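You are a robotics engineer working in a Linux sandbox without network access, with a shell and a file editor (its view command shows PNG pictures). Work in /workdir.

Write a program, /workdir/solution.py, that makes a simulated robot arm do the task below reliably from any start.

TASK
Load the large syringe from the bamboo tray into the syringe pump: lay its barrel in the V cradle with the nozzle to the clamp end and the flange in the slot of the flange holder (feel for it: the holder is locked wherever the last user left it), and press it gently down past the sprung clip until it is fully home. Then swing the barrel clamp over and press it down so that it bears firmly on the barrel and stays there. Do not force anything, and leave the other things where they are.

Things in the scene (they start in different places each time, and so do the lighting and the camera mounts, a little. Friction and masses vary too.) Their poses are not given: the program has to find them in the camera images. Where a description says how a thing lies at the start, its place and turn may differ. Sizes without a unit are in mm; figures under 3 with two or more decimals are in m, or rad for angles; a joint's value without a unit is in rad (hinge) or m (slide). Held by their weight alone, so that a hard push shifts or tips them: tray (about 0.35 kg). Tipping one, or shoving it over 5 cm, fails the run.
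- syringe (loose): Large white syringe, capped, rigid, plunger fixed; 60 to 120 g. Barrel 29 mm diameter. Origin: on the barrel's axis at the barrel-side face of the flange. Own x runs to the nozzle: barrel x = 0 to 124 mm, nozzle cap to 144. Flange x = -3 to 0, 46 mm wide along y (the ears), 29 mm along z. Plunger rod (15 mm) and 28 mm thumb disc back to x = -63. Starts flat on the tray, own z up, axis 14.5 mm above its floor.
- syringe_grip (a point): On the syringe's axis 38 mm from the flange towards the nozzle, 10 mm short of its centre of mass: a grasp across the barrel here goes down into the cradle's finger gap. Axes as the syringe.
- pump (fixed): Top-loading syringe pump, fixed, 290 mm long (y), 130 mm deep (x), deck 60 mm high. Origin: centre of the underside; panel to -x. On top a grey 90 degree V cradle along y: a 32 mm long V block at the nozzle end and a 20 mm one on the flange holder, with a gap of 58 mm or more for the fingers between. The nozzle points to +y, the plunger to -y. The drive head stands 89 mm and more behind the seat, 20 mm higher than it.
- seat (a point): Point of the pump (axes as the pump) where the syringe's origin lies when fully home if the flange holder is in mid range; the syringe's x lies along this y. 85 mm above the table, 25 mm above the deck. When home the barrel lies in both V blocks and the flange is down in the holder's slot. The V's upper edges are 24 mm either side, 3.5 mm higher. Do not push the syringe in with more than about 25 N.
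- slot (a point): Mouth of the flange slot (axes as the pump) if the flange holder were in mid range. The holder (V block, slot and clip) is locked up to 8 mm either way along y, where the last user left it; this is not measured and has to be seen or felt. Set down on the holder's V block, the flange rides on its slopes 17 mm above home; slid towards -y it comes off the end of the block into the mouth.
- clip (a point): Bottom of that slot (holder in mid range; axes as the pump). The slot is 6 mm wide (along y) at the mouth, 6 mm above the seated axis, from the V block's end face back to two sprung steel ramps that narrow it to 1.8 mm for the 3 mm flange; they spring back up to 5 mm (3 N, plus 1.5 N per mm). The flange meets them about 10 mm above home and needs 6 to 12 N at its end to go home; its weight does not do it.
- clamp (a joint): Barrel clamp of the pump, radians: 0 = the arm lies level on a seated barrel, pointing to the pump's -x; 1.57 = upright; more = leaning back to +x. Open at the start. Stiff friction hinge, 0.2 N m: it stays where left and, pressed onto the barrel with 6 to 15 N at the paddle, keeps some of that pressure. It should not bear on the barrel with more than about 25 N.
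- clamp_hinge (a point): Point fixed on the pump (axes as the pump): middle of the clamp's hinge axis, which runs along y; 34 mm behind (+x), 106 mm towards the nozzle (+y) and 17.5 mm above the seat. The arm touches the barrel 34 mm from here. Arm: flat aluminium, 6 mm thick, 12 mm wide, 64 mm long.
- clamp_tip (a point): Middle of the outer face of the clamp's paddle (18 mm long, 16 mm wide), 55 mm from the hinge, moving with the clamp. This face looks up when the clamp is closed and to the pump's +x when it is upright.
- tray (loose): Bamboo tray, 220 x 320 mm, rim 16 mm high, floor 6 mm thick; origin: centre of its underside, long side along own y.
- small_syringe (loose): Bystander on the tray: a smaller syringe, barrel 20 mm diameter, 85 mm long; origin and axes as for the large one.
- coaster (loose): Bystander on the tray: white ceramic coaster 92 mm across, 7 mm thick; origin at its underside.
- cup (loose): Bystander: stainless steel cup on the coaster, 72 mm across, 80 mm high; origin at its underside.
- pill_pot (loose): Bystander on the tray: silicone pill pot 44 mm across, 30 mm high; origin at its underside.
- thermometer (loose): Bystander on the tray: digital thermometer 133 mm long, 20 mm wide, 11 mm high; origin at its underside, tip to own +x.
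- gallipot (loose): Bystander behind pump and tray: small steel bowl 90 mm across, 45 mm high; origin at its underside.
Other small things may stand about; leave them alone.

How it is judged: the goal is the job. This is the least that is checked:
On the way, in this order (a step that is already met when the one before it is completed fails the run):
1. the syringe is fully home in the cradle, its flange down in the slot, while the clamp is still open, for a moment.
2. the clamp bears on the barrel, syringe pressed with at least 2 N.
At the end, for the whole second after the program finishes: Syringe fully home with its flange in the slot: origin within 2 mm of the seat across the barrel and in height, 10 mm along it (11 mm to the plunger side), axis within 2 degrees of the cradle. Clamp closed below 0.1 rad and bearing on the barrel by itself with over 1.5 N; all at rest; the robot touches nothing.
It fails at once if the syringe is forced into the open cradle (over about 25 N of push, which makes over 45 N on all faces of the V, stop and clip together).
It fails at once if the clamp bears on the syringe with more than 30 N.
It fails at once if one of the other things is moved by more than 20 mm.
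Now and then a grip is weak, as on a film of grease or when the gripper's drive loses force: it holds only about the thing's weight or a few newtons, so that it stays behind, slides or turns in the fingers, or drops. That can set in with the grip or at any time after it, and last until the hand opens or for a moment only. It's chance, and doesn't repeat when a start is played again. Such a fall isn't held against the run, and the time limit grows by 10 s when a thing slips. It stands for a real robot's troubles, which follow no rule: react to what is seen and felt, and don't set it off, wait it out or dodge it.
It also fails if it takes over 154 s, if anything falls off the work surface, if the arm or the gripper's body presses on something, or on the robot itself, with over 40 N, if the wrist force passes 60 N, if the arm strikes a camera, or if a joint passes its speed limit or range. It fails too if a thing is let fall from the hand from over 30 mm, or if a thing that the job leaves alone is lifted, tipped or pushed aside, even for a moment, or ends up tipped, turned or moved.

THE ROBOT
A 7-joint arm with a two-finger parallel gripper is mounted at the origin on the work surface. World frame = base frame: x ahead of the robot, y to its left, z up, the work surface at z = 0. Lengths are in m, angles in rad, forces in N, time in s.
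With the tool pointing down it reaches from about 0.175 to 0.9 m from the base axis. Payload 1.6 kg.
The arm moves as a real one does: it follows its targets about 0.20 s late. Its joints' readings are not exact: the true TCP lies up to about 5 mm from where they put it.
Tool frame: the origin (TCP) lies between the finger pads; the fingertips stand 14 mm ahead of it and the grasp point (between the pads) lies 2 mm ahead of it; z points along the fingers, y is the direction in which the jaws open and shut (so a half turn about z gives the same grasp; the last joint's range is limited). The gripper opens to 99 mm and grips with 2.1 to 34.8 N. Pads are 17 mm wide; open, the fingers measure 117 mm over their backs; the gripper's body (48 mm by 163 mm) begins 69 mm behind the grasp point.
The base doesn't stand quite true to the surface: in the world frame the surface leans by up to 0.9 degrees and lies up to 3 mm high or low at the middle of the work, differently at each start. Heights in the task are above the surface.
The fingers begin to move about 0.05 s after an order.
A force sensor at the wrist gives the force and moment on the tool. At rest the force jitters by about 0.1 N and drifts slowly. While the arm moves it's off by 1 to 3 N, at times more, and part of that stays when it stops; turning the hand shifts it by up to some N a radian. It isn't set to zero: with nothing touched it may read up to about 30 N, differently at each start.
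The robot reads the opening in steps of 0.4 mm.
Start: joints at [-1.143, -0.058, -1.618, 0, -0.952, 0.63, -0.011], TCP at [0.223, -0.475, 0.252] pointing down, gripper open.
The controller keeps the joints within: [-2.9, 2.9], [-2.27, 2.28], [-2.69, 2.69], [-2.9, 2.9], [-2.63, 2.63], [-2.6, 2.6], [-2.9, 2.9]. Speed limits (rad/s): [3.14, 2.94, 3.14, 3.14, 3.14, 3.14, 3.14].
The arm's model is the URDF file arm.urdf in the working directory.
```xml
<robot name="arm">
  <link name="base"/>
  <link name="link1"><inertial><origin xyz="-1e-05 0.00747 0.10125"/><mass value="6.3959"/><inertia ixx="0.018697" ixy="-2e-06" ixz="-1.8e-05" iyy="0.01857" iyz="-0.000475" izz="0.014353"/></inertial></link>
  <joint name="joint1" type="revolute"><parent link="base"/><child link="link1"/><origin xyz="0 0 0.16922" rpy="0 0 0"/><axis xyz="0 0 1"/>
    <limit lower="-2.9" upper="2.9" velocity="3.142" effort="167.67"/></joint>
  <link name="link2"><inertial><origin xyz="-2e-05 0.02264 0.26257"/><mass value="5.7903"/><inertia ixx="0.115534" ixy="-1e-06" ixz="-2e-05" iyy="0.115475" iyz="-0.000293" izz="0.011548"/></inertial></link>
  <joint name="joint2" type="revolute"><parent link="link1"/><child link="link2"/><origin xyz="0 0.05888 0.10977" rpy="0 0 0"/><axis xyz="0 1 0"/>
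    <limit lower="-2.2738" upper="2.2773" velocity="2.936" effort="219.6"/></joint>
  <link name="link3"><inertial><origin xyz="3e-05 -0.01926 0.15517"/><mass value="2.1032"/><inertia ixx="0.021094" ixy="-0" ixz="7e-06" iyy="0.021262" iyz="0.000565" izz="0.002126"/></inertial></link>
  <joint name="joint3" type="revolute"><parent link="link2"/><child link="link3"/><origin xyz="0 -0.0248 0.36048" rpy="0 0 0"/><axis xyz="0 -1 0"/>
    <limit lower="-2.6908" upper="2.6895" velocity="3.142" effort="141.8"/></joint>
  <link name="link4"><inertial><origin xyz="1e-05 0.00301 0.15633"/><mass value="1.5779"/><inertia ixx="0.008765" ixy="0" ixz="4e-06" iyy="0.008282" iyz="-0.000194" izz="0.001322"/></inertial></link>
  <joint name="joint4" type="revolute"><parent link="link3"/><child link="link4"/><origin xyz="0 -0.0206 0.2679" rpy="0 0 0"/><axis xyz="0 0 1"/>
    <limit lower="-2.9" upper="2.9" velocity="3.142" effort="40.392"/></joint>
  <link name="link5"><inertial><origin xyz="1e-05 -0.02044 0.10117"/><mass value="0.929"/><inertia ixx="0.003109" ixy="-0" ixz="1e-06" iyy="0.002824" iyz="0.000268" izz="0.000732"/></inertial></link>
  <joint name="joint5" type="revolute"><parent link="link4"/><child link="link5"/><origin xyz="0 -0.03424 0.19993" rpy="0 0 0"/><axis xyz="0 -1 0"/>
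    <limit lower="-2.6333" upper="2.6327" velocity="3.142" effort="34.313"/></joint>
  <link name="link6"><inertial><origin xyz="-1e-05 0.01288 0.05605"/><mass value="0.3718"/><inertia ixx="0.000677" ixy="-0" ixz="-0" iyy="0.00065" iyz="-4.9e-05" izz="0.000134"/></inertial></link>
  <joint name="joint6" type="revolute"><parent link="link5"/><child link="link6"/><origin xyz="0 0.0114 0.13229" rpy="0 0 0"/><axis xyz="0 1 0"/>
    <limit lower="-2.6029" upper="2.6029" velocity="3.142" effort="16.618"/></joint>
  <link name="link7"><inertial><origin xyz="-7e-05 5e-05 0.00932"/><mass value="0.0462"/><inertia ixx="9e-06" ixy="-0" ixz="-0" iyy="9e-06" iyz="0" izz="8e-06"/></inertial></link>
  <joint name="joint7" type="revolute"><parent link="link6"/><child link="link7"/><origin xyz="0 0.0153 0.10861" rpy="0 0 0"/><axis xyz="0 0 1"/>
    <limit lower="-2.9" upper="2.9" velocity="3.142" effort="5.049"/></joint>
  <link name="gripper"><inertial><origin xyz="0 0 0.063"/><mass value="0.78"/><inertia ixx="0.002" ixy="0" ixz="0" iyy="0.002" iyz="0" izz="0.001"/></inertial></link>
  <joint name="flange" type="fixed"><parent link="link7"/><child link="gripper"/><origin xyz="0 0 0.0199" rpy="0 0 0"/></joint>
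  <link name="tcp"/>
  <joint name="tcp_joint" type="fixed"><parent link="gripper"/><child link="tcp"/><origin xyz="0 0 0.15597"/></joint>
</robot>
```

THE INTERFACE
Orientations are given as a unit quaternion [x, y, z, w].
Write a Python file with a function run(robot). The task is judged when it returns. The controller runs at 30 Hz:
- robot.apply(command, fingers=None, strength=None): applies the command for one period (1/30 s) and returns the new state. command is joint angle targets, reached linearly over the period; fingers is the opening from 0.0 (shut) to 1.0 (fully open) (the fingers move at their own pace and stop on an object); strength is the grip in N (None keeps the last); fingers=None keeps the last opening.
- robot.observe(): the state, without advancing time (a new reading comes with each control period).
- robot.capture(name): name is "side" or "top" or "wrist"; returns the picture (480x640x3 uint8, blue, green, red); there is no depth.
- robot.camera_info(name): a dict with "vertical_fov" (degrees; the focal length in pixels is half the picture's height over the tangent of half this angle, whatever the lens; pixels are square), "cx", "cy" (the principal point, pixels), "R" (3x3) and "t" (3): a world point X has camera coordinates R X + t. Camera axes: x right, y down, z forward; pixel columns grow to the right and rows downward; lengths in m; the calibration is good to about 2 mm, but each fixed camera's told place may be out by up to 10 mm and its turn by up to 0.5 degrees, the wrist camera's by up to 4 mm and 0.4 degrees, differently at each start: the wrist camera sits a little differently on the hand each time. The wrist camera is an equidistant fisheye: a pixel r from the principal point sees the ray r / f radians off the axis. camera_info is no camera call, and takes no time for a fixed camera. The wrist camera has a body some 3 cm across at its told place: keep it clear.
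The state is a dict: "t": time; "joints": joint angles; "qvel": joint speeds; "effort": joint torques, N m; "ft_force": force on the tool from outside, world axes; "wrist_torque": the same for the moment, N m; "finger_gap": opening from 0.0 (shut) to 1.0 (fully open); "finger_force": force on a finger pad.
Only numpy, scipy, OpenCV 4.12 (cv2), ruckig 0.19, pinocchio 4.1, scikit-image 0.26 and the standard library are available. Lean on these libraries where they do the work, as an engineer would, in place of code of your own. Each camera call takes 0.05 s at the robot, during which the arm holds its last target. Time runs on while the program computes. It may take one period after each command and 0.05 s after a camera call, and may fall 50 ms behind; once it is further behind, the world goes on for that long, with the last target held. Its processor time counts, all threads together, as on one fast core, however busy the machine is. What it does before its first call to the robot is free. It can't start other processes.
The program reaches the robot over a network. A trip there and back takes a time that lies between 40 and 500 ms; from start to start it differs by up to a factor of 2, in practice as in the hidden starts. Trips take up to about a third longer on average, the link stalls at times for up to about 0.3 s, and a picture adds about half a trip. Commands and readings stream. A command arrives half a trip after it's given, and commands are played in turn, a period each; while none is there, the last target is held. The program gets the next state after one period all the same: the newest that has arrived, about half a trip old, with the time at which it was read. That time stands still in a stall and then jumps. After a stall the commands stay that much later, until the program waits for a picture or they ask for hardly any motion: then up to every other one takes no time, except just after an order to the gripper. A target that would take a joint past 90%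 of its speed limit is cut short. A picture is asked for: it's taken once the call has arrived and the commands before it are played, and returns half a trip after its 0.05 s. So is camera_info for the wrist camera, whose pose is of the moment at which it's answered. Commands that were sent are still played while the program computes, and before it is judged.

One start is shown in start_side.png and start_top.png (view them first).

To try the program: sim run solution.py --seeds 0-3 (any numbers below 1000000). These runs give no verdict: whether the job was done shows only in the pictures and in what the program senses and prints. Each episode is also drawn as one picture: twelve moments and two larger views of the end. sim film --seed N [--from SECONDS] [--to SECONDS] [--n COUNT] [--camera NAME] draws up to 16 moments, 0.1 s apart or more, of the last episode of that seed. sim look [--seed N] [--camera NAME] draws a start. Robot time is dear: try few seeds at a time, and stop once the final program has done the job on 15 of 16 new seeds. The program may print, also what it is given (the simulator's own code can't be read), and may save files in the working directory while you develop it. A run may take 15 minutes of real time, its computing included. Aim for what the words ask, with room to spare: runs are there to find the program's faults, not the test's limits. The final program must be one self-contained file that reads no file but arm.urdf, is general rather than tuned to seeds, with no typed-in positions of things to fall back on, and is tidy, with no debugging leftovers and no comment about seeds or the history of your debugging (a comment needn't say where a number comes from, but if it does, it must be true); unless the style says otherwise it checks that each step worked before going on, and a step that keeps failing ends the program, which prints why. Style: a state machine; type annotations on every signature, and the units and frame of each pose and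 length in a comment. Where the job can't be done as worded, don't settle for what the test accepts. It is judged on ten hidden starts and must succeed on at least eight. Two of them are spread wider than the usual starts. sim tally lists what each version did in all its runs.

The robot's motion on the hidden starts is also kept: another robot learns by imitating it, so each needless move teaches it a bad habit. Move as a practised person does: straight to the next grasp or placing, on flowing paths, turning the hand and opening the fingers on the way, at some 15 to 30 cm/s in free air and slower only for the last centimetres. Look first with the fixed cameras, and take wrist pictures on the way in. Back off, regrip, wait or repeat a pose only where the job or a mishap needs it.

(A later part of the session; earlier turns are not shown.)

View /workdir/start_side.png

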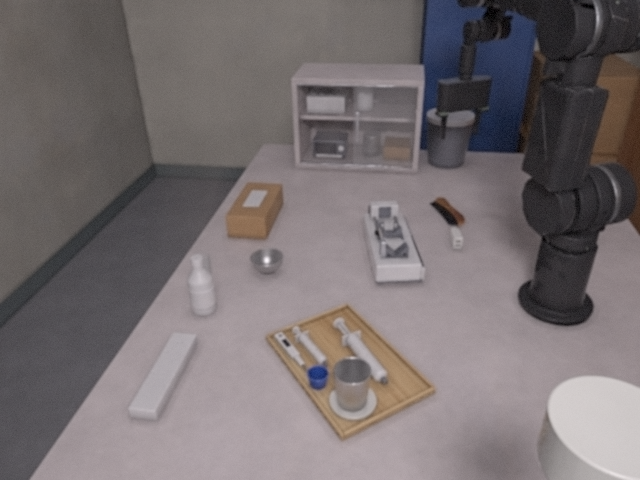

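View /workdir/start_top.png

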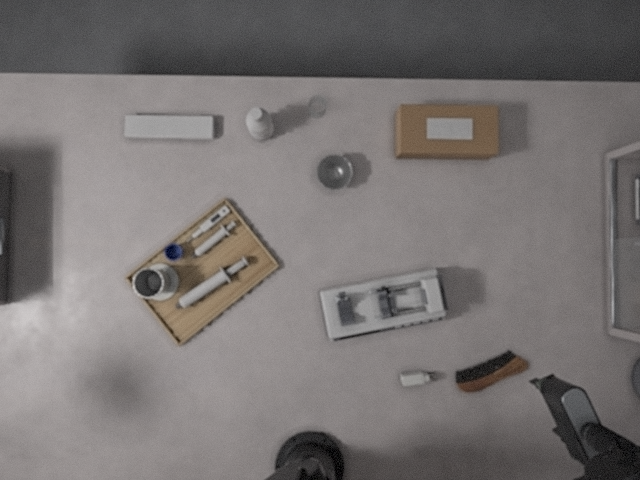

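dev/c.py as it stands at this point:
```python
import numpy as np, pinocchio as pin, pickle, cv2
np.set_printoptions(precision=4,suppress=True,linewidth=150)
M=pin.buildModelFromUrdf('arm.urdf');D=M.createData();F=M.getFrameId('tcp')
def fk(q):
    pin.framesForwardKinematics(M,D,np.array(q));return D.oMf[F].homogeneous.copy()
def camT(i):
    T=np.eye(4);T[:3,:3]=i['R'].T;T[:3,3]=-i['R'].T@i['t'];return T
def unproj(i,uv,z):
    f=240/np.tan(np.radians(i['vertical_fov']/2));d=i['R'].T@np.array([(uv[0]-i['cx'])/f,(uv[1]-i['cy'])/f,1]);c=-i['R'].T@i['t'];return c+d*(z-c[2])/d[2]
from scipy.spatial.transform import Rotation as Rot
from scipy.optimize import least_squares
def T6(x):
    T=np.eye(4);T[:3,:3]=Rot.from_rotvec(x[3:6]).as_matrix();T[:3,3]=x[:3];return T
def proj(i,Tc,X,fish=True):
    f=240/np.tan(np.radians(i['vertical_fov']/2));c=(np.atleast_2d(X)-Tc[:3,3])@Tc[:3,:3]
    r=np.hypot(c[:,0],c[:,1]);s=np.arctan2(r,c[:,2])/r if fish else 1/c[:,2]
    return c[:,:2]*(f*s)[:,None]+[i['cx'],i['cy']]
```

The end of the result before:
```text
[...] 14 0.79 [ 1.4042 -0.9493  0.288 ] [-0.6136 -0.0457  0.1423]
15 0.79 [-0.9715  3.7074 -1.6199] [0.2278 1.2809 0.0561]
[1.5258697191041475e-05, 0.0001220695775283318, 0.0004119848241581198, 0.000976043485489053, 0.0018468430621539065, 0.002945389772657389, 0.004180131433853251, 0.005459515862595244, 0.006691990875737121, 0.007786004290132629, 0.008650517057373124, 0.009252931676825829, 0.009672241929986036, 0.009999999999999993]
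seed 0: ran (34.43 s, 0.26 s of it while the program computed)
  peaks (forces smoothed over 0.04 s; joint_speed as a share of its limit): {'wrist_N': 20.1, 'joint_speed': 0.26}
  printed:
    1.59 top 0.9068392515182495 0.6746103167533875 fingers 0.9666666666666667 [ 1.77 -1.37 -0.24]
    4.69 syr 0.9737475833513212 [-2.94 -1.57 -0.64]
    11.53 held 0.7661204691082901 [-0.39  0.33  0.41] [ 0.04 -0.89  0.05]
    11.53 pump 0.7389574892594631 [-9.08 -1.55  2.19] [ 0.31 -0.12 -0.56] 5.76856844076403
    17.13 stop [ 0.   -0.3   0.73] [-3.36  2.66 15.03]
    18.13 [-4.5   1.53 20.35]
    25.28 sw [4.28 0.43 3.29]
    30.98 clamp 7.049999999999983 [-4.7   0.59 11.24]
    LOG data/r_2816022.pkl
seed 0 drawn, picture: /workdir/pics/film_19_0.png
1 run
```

```bash
cd /workdir; cat > dev/show.py <<'E'
import sys;sys.path.insert(0,'dev')
from c import *
def load(s):return pickle.load(open(f'data/r{s}.pkl','rb'))
def trace(s,a,b,every=3):
    d=load(s);P=[n['pump'] for n in d['notes'] if 'pump' in n][-1];Pi=np.linalg.inv(P);L=d['log'];print(d['marks'])
    m=dict(d['marks'][::-1]);i0=m[a];i1=m[b] if isinstance(b,str) else min(len(L),i0+b);f0=np.mean([l[2]['ft_force'] for l in L[i0-4:i0+3]],0);t0=np.mean([l[2]['wrist_torque'] for l in L[i0-4:i0+3]],0)
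    np.set_printoptions(precision=2,formatter={'float':lambda v:'%7.2f'%v})
    for c,f,r in L[i0:i1:every]:print('%.2f'%r['t'],(Pi@fk(c))[:3,3]*1e3,(Pi@fk(r['joints']))[:3,3]*1e3,P[:3,:3].T@(r['ft_force']-f0),P[:3,:3].T@(r['wrist_torque']-t0),'%.1f %.1f'%(r['finger_gap']*99,r['finger_force']))
if __name__=='__main__':
    a=sys.argv;trace(a[1],a[2],int(a[3]) if a[3].isdigit() else a[3],int(a[4]))
E
python dev/show.py 0 close 36 2; python dev/show.py 0 insert 220 3; python dev/show.py 0 swing 330 4; python - <<'E'
import sys;sys.path.insert(0,'dev')
from show import *
d=load(0);ims=[p[1] for p in d['pics'][3:]]
cv2.imwrite('dev/m.png',np.vstack([np.hstack(ims[:3]),np.hstack(ims[3:6])]))
E
```

View /workdir/dev/m.png

View /workdir/pics/film_19_0.png

```text
[('close', 110), ('carry', 140), ('insert', 242), ('release', 437), ('swing', 523)]
5.92 [ 200.53 -434.01  -60.11] [ 200.67 -433.48  -29.13] [   0.11    0.13    0.33] [  -0.01   -0.00   -0.00] 55.0 0.0
5.99 [ 200.53 -434.01  -60.11] [ 200.38 -433.68  -39.24] [   0.34    1.56   -0.26] [   0.00    0.00   -0.01] 55.0 0.0
6.06 [ 200.53 -434.01  -60.11] [ 200.05 -433.77  -47.01] [  -0.25    0.68   -0.87] [  -0.01   -0.00    0.01] 55.0 0.0
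6.12 [ 200.53 -434.01  -60.11] [ 199.81 -433.81  -52.31] [  -1.21    0.69   -0.95] [  -0.01    0.00   -0.00] 55.0 0.0
6.18 [ 200.53 -434.01  -60.11] [ 199.77 -433.85  -56.30] [  -1.09    0.21   -0.18] [   0.00   -0.01    0.01] 55.0 0.0
6.26 [ 200.53 -434.01  -60.11] [ 200.08 -433.92  -58.45] [  -1.23   -0.10   -0.66] [  -0.00    0.01    0.00] 55.0 0.0
6.32 [ 200.53 -434.01  -60.11] [ 200.49 -433.99  -58.95] [  -0.95   -0.02   -0.58] [  -0.01   -0.00    0.01] 55.0 0.0
6.38 [ 200.53 -434.01  -60.11] [ 200.90 -434.06  -59.01] [  -0.73    0.38   -0.75] [   0.00   -0.00    0.00] 45.9 0.0
6.45 [ 200.53 -434.01  -60.11] [ 201.08 -434.08  -59.05] [  -0.70    0.50   -0.68] [  -0.01    0.03    0.01] 30.2 0.2
6.52 [ 200.53 -434.01  -60.11] [ 201.10 -434.07  -59.07] [  -0.99    0.42    0.94] [   0.00    0.05    0.01] 28.3 25.0
6.59 [ 200.53 -434.01  -60.11] [ 201.10 -434.06  -59.08] [  -1.25    0.67    2.26] [   0.02    0.10    0.01] 28.3 25.0
6.65 [ 200.53 -434.01  -60.11] [ 201.10 -434.06  -59.10] [  -1.51    0.56    4.10] [   0.02    0.15   -0.00] 28.3 25.0
6.72 [ 200.53 -434.01  -60.11] [ 201.10 -434.06  -59.11] [  -1.84    0.48    5.79] [   0.04    0.18   -0.00] 28.3 25.0
6.79 [ 200.53 -434.01  -60.11] [ 201.10 -434.07  -59.11] [  -1.63    0.78    5.94] [   0.05    0.18    0.00] 28.3 25.0
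6.86 [ 200.53 -434.01  -60.11] [ 201.10 -434.07  -59.11] [  -1.98    0.61    5.90] [   0.05    0.18    0.00] 28.3 25.0
7.54 [ 200.53 -434.01  -60.09] [ 201.10 -434.07  -59.11] [  -1.72    1.17    6.07] [   0.05    0.20    0.00] 28.3 25.0
7.62 [ 200.53 -434.01  -59.62] [ 201.10 -434.07  -59.11] [  -1.78    0.76    6.11] [   0.04    0.18   -0.00] 28.3 25.0
7.67 [ 200.53 -433.99  -57.86] [ 201.11 -434.07  -59.11] [  -1.74    0.70    5.99] [   0.05    0.19    0.01] 28.3 25.0
[('close', 110), ('carry', 140), ('insert', 242), ('release', 437), ('swing', 523)]
11.67 [ -43.39   63.50   70.55] [ -43.33   63.49   70.72] [  -0.10    0.10    0.32] [  -0.03   -0.02    0.01] 28.3 25.0
11.76 [ -42.43   63.18   70.30] [ -43.36   63.51   70.66] [  -0.03    0.46    0.21] [  -0.02   -0.01    0.01] 28.3 25.0
11.87 [ -38.22   61.75   69.08] [ -43.39   63.51   70.61] [  -0.19    0.16    0.34] [  -0.03   -0.01    0.00] 28.3 25.0
11.97 [ -29.45   58.79   66.02] [ -43.40   63.51   70.59] [  -0.10    0.55    0.12] [  -0.03   -0.02    0.01] 28.3 25.0
12.06 [ -18.18   54.99   60.55] [ -43.40   63.51   70.58] [   0.17    0.57    0.18] [  -0.02   -0.03   -0.00] 28.3 25.0
12.16 [  -7.76   51.46   52.31] [ -43.40   63.51   70.56] [  -0.09    0.64    0.10] [  -0.03   -0.01    0.01] 28.3 25.0
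12.27 [  -1.58   49.38   42.58] [ -43.22   63.48   70.32] [  -0.33    0.41    0.21] [  -0.01    0.00    0.00] 28.3 25.0
12.36 [   0.15   48.79   35.56] [ -41.30   62.57   69.42] [   0.02    1.30   -0.46] [  -0.02    0.01    0.00] 28.3 25.0
12.47 [   0.35   48.73   32.67] [ -34.97   60.62   67.62] [  -1.54    1.78    0.75] [  -0.01    0.01    0.01] 28.3 25.0
12.57 [   0.36   48.72   31.63] [ -25.49   57.80   64.04] [  -0.92    2.68    0.38] [  -0.01   -0.01    0.01] 28.3 25.0
12.66 [   0.36   48.72   30.83] [ -15.85   54.62   58.22] [   0.37   -0.16    0.91] [  -0.02   -0.02   -0.01] 28.3 25.0
12.77 [   0.36   48.72   30.03] [  -6.60   51.45   49.04] [  -0.42   -0.13    0.58] [  -0.02   -0.05    0.01] 28.3 25.0
12.86 [   0.36   48.72   29.23] [  -2.45   49.69   41.23] [  -0.17    0.15   -0.53] [  -0.02   -0.04    0.01] 28.3 25.0
12.95 [   0.36   48.72   28.43] [  -1.11   48.63   35.67] [   0.11   -0.27    0.27] [  -0.02   -0.03    0.00] 28.3 25.0
13.06 [   0.36   48.72   27.63] [  -0.38   48.67   33.02] [   0.13    0.38    0.08] [  -0.01   -0.02    0.01] 28.3 25.0
13.16 [   0.36   48.72   26.83] [   0.12   49.07   32.32] [   0.28    0.33    0.40] [  -0.03   -0.02    0.01] 28.3 25.0
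13.27 [   0.36   48.72   26.03] [   0.33   49.15   31.47] [  -0.30    0.68    0.11] [  -0.02   -0.02    0.00] 28.3 25.0
13.36 [   0.36   48.72   25.23] [   0.34   49.02   30.48] [   0.25    0.44    0.02] [  -0.02   -0.01    0.01] 28.3 25.0
13.46 [   0.36   48.72   24.43] [   0.34   48.88   29.39] [  -0.11    0.62    0.55] [  -0.02   -0.00    0.01] 28.3 25.0
13.56 [   0.36   48.72   23.63] [   0.34   48.80   28.43] [  -0.18    0.34    0.23] [  -0.01   -0.01    0.01] 28.3 25.0
13.66 [   0.36   48.72   22.83] [   0.36   48.77   27.57] [   0.20    0.21    0.19] [  -0.02   -0.00   -0.00] 28.3 25.0
13.76 [   0.36   48.72   22.03] [   0.36   48.75   26.73] [   0.09    0.32    0.23] [  -0.02   -0.01    0.00] 28.3 25.0
13.87 [   0.36   48.72   21.23] [   0.37   48.74   25.86] [  -0.13    0.25    0.35] [  -0.01   -0.01    0.00] 28.3 25.0
13.97 [   0.36   48.72   20.43] [   0.37   48.73   25.04] [  -0.34    0.22    0.65] [  -0.01   -0.01    0.00] 28.3 25.0
14.07 [   0.36   48.72   19.63] [   0.37   48.73   24.24] [  -0.01    0.81    0.47] [  -0.01    0.00   -0.00] 28.3 25.0
14.17 [   0.36   48.72   18.83] [   0.37   48.72   23.43] [  -0.14    0.79    0.49] [  -0.02   -0.02    0.02] 28.3 25.0
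14.26 [   0.36   48.72   18.03] [   0.38   48.75   22.70] [   0.05    0.39    0.03] [   0.02   -0.00    0.01] 28.3 25.0
14.37 [   0.36   48.72   17.23] [   0.54   48.95   21.93] [  -0.24    1.06    0.72] [   0.11    0.00    0.00] 28.3 25.0
14.46 [   0.36   48.72   16.43] [   0.67   49.12   21.31] [   0.09    1.47    0.90] [   0.18    0.01    0.00] 28.3 25.0
14.57 [   0.36   48.72   15.63] [   0.82   49.32   20.57] [   0.08    2.16    1.79] [   0.31    0.02    0.01] 28.3 25.0
14.67 [   0.36   48.92   14.83] [   0.96   49.50   19.87] [  -0.15    3.00    2.18] [   0.44    0.03    0.01] 28.3 25.0
14.77 [   0.36   49.12   14.03] [   1.01   49.57   19.13] [   0.20    3.81    2.60] [   0.50   -0.02    0.01] 28.3 25.0
14.86 [   0.36   49.32   13.23] [   0.97   49.52   18.36] [  -0.12    3.78    2.27] [   0.57   -0.03    0.02] 28.3 25.0
14.96 [   0.36   49.52   12.43] [   0.91   49.47   17.51] [  -0.03    4.53    3.10] [   0.66   -0.03    0.02] 28.3 25.0
15.06 [   0.36   49.72   11.63] [   0.88   49.43   16.68] [  -0.07    5.35    3.33] [   0.72   -0.02    0.01] 28.3 25.0
15.17 [   0.36   49.92   10.83] [   0.86   49.42   15.79] [  -0.42    5.68    3.55] [   0.80   -0.01    0.02] 28.3 25.0
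15.27 [   0.36   49.92   10.03] [   0.90   49.54   14.98] [   0.03    5.64    3.77] [   0.82    0.01    0.01] 28.3 25.0
15.36 [   0.36   49.92    9.23] [   0.95   49.68   14.26] [  -0.01    5.50    3.90] [   0.82    0.05    0.02] 28.3 25.0
15.46 [   0.36   49.92    8.43] [   0.96   49.76   13.29] [   0.73    5.44   -0.09] [   0.92   -0.08    0.08] 28.3 25.0
15.56 [   0.36   49.92    7.63] [   0.76   49.70   12.04] [   0.27    4.99    1.07] [   0.95   -0.04    0.09] 28.3 25.0
15.66 [   0.36   49.92    6.83] [   0.66   49.84   11.25] [   0.72    5.29    0.56] [   0.91   -0.02    0.07] 28.3 25.0
15.76 [   0.36   49.92    6.68] [   0.60   49.89   10.44] [   0.78    5.46    1.01] [   0.89   -0.03    0.07] 28.3 25.0
15.87 [   0.36   49.92    6.53] [   0.48   49.90    9.62] [   0.26    5.59    0.79] [   0.88   -0.03    0.08] 28.3 25.0
15.97 [   0.36   49.92    6.38] [   0.36   49.91    8.91] [   0.16    5.36    0.92] [   0.86   -0.02    0.08] 28.3 25.0
16.06 [   0.36   49.92    6.23] [   0.24   49.90    8.27] [   0.15    4.88    1.87] [   0.86    0.05    0.09] 28.3 25.0
16.17 [   0.36   49.92    6.08] [   0.09   49.89    7.62] [  -1.81    4.66    5.82] [   0.85    0.30    0.11] 28.3 25.0
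16.26 [   0.36   49.92    5.93] [   0.04   49.91    7.55] [  -1.75    4.05    7.49] [   0.67    0.32    0.13] 28.3 25.0
16.36 [   0.36   49.92    5.78] [   0.04   49.91    7.54] [  -1.96    3.83    8.28] [   0.64    0.36    0.13] 28.3 25.0
16.47 [   0.36   49.92    5.63] [   0.03   49.92    7.52] [  -2.66    3.41    9.52] [   0.60    0.41    0.13] 28.3 25.0
16.57 [   0.36   49.92    5.48] [   0.04   49.92    7.52] [  -2.63    3.61   10.48] [   0.57    0.48    0.13] 28.3 25.0
16.67 [   0.36   49.92    5.33] [   0.03   49.92    7.50] [  -2.95    3.30   11.38] [   0.55    0.51    0.14] 28.3 25.0
16.77 [   0.36   49.92    5.18] [   0.03   49.93    7.48] [  -2.96    2.66   12.23] [   0.47    0.50    0.13] 28.3 25.0
16.87 [   0.36   49.92    5.03] [   0.02   49.93    7.47] [  -3.09    2.85   12.94] [   0.45    0.54    0.15] 28.3 25.0
16.96 [   0.36   49.92    4.88] [   0.03   49.93    7.46] [  -3.31    2.56   14.02] [   0.40    0.58    0.14] 28.3 25.0
17.07 [   0.36   49.92    4.73] [   0.03   49.93    7.45] [  -3.38    2.19   14.90] [   0.36    0.60    0.13] 28.3 25.0
17.17 [   0.36   49.92    4.63] [   0.03   49.93    7.44] [  -3.62    2.05   16.09] [   0.32    0.62    0.14] 28.3 25.0
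17.26 [   0.36   49.92    4.63] [   0.03   49.93    7.44] [  -3.71    2.05   16.99] [   0.29    0.66    0.13] 28.3 25.0
17.36 [   0.36   49.92    4.63] [   0.03   49.93    7.42] [  -4.07    1.63   17.75] [   0.25    0.68    0.14] 28.3 25.0
17.47 [   0.36   49.92    4.63] [   0.03   49.93    7.41] [  -4.01    1.39   18.86] [   0.22    0.73    0.14] 28.3 25.0
17.57 [   0.36   49.92    4.63] [   0.04   49.93    7.40] [  -4.37    1.48   19.37] [   0.18    0.76    0.15] 28.3 25.0
17.66 [   0.36   49.92    4.63] [   0.03   49.93    7.39] [  -4.47    1.33   20.27] [   0.17    0.77    0.15] 28.3 25.0
17.77 [   0.36   49.92    4.63] [   0.03   49.93    7.39] [  -4.57    1.06   20.43] [   0.13    0.79    0.14] 28.3 25.0
17.86 [   0.36   49.92    4.63] [   0.04   49.94    7.40] [  -4.40    1.35   20.26] [   0.15    0.78    0.14] 28.3 25.0
17.96 [   0.36   49.92    4.63] [   0.03   49.93    7.39] [  -4.33    1.06   20.28] [   0.15    0.79    0.14] 28.3 25.0
18.07 [   0.36   49.92    4.63] [   0.04   49.94    7.40] [  -4.57    1.34   20.71] [   0.14    0.79    0.15] 28.3 25.0
18.79 [   0.36   49.92    4.63] [   0.04   49.94    7.40] [  -4.32    1.05   20.44] [   0.14    0.79    0.14] 28.3 25.0
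18.88 [   0.36   49.92    4.63] [   0.04   49.93    7.39] [  -4.30    1.19   20.64] [   0.15    0.78    0.14] 28.3 25.0
18.98 [   0.36   49.92    4.63] [   0.04   49.94    7.40] [  -4.37    1.15   20.42] [   0.14    0.79    0.14] 28.3 25.0
19.09 [   0.36   49.92    4.63] [   0.04   49.94    7.40] [  -4.50    0.99   20.37] [   0.15    0.79    0.13] 28.3 25.0
19.18 [   0.36   49.92    4.63] [   0.03   49.93    7.39] [  -4.51    1.33   20.46] [   0.14    0.78    0.14] 28.3 25.0
19.29 [   0.36   49.92    4.63] [  -0.48   48.19    4.64] [  -0.50   -0.15    0.38] [  -0.02    0.01    0.01] 41.6 0.0
19.38 [   0.36   49.92    4.65] [  -0.79   47.81    3.33] [  -0.17    0.30    0.63] [  -0.01   -0.01    0.00] 44.4 0.0
19.48 [   0.35   49.92    5.71] [  -0.47   48.21    3.25] [  -0.14    0.41    0.52] [  -0.00   -0.02    0.01] 44.7 0.0
19.58 [   0.32   49.90   10.40] [  -0.35   48.45    3.27] [   0.28    0.50    0.77] [  -0.01   -0.02    0.00] 45.1 0.0
[('close', 110), ('carry', 140), ('insert', 242), ('release', 437), ('swing', 523)]
22.27 [  89.98  106.00   74.01] [  89.96  105.87   74.30] [   0.23   -0.49    0.02] [  -0.01    0.01   -0.00] 0.4 0.0
22.42 [  87.83  106.00   74.64] [  89.96  105.93   74.06] [   0.32   -0.41    0.04] [  -0.02    0.02    0.00] 0.4 0.0
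22.55 [  79.70  106.00   77.04] [  89.97  105.97   74.02] [   0.29   -0.44   -0.30] [  -0.02    0.03   -0.00] 0.4 0.0
22.68 [  69.56  106.00   79.95] [  89.98  105.99   74.01] [   0.54   -0.26   -0.07] [  -0.01    0.03    0.01] 0.4 0.0
22.81 [  59.36  106.00   82.77] [  89.93  106.05   74.01] [   0.16   -0.53   -0.03] [  -0.01    0.02   -0.00] 0.4 0.0
22.95 [  49.11  106.00   85.37] [  88.21  106.47   74.49] [  -0.10    0.02   -0.14] [  -0.02    0.00    0.00] 0.4 0.0
23.07 [  38.66  106.00   86.47] [  81.80  106.12   75.99] [  -0.18   -0.92    0.79] [  -0.01    0.01    0.01] 0.4 0.0
23.20 [  28.20  106.00   85.01] [  73.39  106.18   78.98] [  -0.82   -0.30   -0.01] [  -0.01    0.00   -0.00] 0.4 0.1
23.34 [  18.22  106.00   81.58] [  64.82  106.28   82.94] [   6.14   -2.30    3.54] [  -0.42   -0.90    0.02] 0.4 2.7
23.48 [   9.08  106.00   76.31] [  54.77  106.19   86.15] [   5.17   -3.80    3.55] [  -0.46   -0.76    0.01] 0.4 2.4
23.61 [   1.11  106.00   69.39] [  44.11  106.11   87.61] [   4.87   -2.17    3.35] [  -0.40   -0.63    0.03] 0.4 2.0
23.75 [  -5.39  106.00   61.07] [  32.64  106.42   86.38] [   3.48   -1.62    5.81] [  -0.31   -0.65    0.01] 0.4 2.3
23.88 [ -10.02  106.00   51.72] [  21.77  106.42   83.39] [   3.19   -1.91    5.74] [  -0.31   -0.41    0.01] 0.4 2.3
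24.01 [ -12.50  106.00   45.13] [  12.59  106.36   78.89] [   1.82   -1.46    5.02] [  -0.25   -0.33    0.02] 0.4 2.2
24.15 [ -12.89  106.00   44.04] [   3.51  106.27   71.78] [   2.17   -0.33    4.34] [  -0.05   -0.40    0.01] 0.4 2.2
24.28 [ -12.89  106.00   44.04] [  -3.30  106.24   63.53] [   3.78    0.15    3.96] [  -0.05   -0.47   -0.00] 0.4 2.1
24.41 [ -12.89  106.00   44.04] [  -7.86  106.27   55.27] [   4.80   -1.08    2.63] [  -0.14   -0.85    0.01] 0.4 2.0
24.55 [ -12.89  106.00   44.04] [ -11.02  106.20   47.76] [   4.90   -0.11    3.00] [   0.07   -0.76    0.01] 0.4 1.8
25.31 [ -12.89  106.00   43.99] [ -12.82  106.08   44.09] [   4.38   -0.05    3.24] [   0.05   -0.70    0.00] 0.4 1.7
25.45 [ -12.89  106.00   43.79] [ -12.84  106.08   44.07] [   4.18    0.05    3.03] [   0.06   -0.69   -0.00] 0.4 1.7
25.58 [ -12.89  106.00   43.59] [ -12.84  106.08   44.06] [   4.36    0.27    2.76] [   0.08   -0.69   -0.01] 0.4 1.7
25.71 [ -12.89  106.00   43.39] [ -12.84  106.07   44.05] [   4.00    0.05    2.86] [   0.09   -0.70    0.00] 0.4 1.7
25.84 [ -12.89  106.00   43.19] [ -12.85  106.07   44.03] [   4.01    0.27    3.14] [   0.12   -0.68    0.00] 0.4 1.7
25.98 [ -12.89  105.99   42.99] [ -12.87  106.07   43.95] [   3.94    0.13    3.10] [   0.10   -0.70   -0.00] 0.4 1.7
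26.11 [ -12.89  105.99   42.79] [ -12.90  106.06   43.79] [   4.34    0.17    3.37] [   0.12   -0.66    0.00] 0.4 1.7
26.25 [ -12.89  105.99   42.59] [ -12.94  106.05   43.51] [   3.92    0.49    3.22] [   0.15   -0.61   -0.01] 0.4 1.7
26.38 [ -12.89  105.99   42.39] [ -12.96  106.05   43.28] [   3.82    0.49    3.24] [   0.17   -0.57   -0.00] 0.4 1.7
26.51 [ -12.89  105.99   42.19] [ -12.98  106.04   43.08] [   3.33    0.79    3.21] [   0.20   -0.50    0.01] 0.4 1.7
26.65 [ -12.89  105.99   41.99] [ -13.00  106.03   42.87] [   2.99    0.90    3.31] [   0.23   -0.44   -0.00] 0.4 1.7
26.78 [ -12.89  105.99   41.79] [ -13.03  106.03   42.65] [   2.96    0.57    3.31] [   0.24   -0.43   -0.01] 0.4 1.7
26.92 [ -12.89  105.99   41.59] [ -13.05  106.03   42.44] [   2.63    0.98    3.22] [   0.25   -0.40   -0.00] 0.4 1.7
26.92 [ -12.89  105.99   41.39] [ -13.05  106.03   42.44] [   2.63    0.98    3.22] [   0.25   -0.40   -0.00] 0.4 1.7
27.18 [ -12.89  105.98   41.19] [ -13.09  106.03   42.05] [   2.21    0.98    3.43] [   0.26   -0.30   -0.00] 0.4 1.8
27.32 [ -12.89  105.98   40.99] [ -13.11  106.02   41.87] [   1.96    1.25    3.30] [   0.28   -0.26   -0.01] 0.4 1.8
27.45 [ -12.89  105.98   40.79] [ -13.11  106.02   41.81] [   1.74    1.01    3.47] [   0.28   -0.22   -0.01] 0.4 1.8
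27.58 [ -12.89  105.98   40.59] [ -13.13  106.01   41.57] [   1.45    1.39    3.61] [   0.32   -0.15   -0.01] 0.4 1.8
27.72 [ -12.89  105.98   40.39] [ -13.16  106.01   41.24] [   1.10    1.52    3.28] [   0.33   -0.11   -0.01] 0.4 1.8
27.84 [ -12.89  105.98   40.19] [ -13.18  106.01   41.02] [   0.70    1.32    3.55] [   0.33   -0.04   -0.01] 0.4 1.8
27.98 [ -12.89  105.98   39.99] [ -13.19  106.01   40.82] [   0.24    1.38    3.57] [   0.36    0.03   -0.01] 0.4 1.8
28.12 [ -12.89  105.98   39.79] [ -13.20  106.00   40.62] [  -0.14    1.60    3.69] [   0.37    0.10   -0.01] 0.4 1.8
28.25 [ -12.90  105.98   39.59] [ -13.21  105.99   40.41] [  -0.29    1.57    3.46] [   0.39    0.17   -0.01] 0.4 1.8
28.38 [ -12.90  105.97   39.39] [ -13.22  105.99   40.22] [  -0.35    1.74    3.94] [   0.41    0.23   -0.01] 0.4 1.9
28.52 [ -12.90  105.97   39.19] [ -13.23  105.99   40.00] [  -1.10    1.53    3.82] [   0.42    0.30   -0.01] 0.4 1.9
28.64 [ -12.90  105.97   38.99] [ -13.24  105.99   39.81] [  -1.47    1.81    3.82] [   0.43    0.35   -0.01] 0.4 1.9
28.78 [ -12.90  105.97   38.79] [ -13.25  105.98   39.60] [  -1.75    1.92    3.92] [   0.45    0.42   -0.01] 0.4 1.9
28.91 [ -12.90  105.97   38.59] [ -13.25  105.99   39.41] [  -2.00    2.08    3.87] [   0.44    0.48   -0.03] 0.4 1.9
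29.04 [ -12.90  105.97   38.39] [ -13.26  105.98   39.21] [  -2.13    2.10    3.83] [   0.44    0.52   -0.01] 0.4 1.9
29.18 [ -12.90  105.97   38.19] [ -13.27  105.98   38.99] [  -2.64    1.86    3.77] [   0.44    0.56   -0.01] 0.4 1.9
29.32 [ -12.90  105.97   37.99] [ -13.27  105.98   38.79] [  -2.57    1.83    4.08] [   0.43    0.59    0.00] 0.4 1.9
29.44 [ -12.90  105.97   37.79] [ -13.27  105.98   38.60] [  -2.78    1.84    3.71] [   0.39    0.62   -0.01] 0.4 1.9
29.57 [ -12.90  105.97   37.59] [ -13.27  105.98   38.46] [  -3.11    1.52    4.63] [   0.37    0.68   -0.02] 0.4 2.4
29.72 [ -12.90  105.96   37.39] [ -13.27  105.98   38.41] [  -3.51    1.28    5.71] [   0.32    0.77   -0.01] 0.4 2.9
29.85 [ -12.90  105.96   37.19] [ -13.27  105.99   38.38] [  -3.45    1.58    6.39] [   0.30    0.81   -0.01] 0.4 3.3
29.98 [ -12.90  105.96   36.99] [ -13.27  106.00   38.34] [  -3.59    1.35    7.59] [   0.26    0.86   -0.02] 0.4 3.7
30.12 [ -12.90  105.96   36.99] [ -13.27  106.00   38.31] [  -4.02    0.97    8.30] [   0.25    0.89   -0.02] 0.4 4.2
30.15 [ -12.90  105.96   36.99] [ -13.27  106.00   38.30] [  -4.29    0.71    8.74] [   0.23    0.90   -0.02] 0.4 4.3
30.38 [ -12.90  105.96   36.99] [ -13.27  106.00   38.25] [  -4.60    0.67    9.88] [   0.19    0.97   -0.01] 0.4 5.1
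30.51 [ -12.90  105.96   36.99] [ -13.27  106.01   38.23] [  -4.89    0.46   10.72] [   0.15    1.02   -0.01] 0.4 5.5
30.65 [ -12.90  105.96   36.99] [ -13.27  106.01   38.22] [  -4.68    0.67   11.18] [   0.14    1.04   -0.01] 0.4 5.6
30.78 [ -12.90  105.96   36.99] [ -13.27  106.01   38.22] [  -4.82    0.70   11.35] [   0.14    1.04   -0.01] 0.4 5.6
30.92 [ -12.90  105.96   36.99] [ -13.27  106.01   38.22] [  -4.83    0.46   11.15] [   0.15    1.04   -0.02] 0.4 5.6
31.05 [ -12.90  105.96   37.13] [ -13.27  106.01   38.22] [  -5.05    0.65   11.09] [   0.15    1.05   -0.01] 0.4 5.6
31.18 [ -12.76  105.98   40.66] [ -13.27  106.01   38.22] [  -4.93    0.42   11.18] [   0.15    1.03   -0.02] 0.4 5.6
31.32 [ -10.29  106.03   52.53] [ -13.27  106.01   38.22] [  -4.88    0.58   11.32] [   0.14    1.03   -0.01] 0.4 5.6
31.45 [  -0.96  106.07   68.30] [ -13.27  106.01   38.22] [  -4.68    0.45   11.31] [   0.15    1.02   -0.03] 0.4 5.6
31.58 [  13.71  106.06   80.93] [ -13.27  106.01   38.22] [  -4.85    0.52   11.08] [   0.14    1.03   -0.02] 0.4 5.6
31.71 [  28.97  106.03   89.38] [ -12.72  105.43   38.68] [  -0.09   -0.16   -0.51] [   0.01    0.01   -0.00] 0.4 0.0
31.85 [  38.02  106.01   93.24] [ -10.77  104.31   47.40] [  -0.77    1.09   -0.63] [  -0.01    0.06   -0.00] 0.4 0.0
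31.98 [  39.98  106.00   93.99] [  -3.04  105.86   62.81] [  -1.15   -0.55    0.10] [  -0.01    0.04    0.02] 0.4 0.0
32.12 [  40.00  106.00   94.00] [  10.76  106.69   78.21] [  -0.26    0.13    0.70] [  -0.01    0.04   -0.00] 0.4 0.0
32.25 [  40.00  106.00   94.00] [  24.93  106.35   86.71] [   1.24    0.12   -1.21] [  -0.01    0.01   -0.01] 0.4 0.0
```

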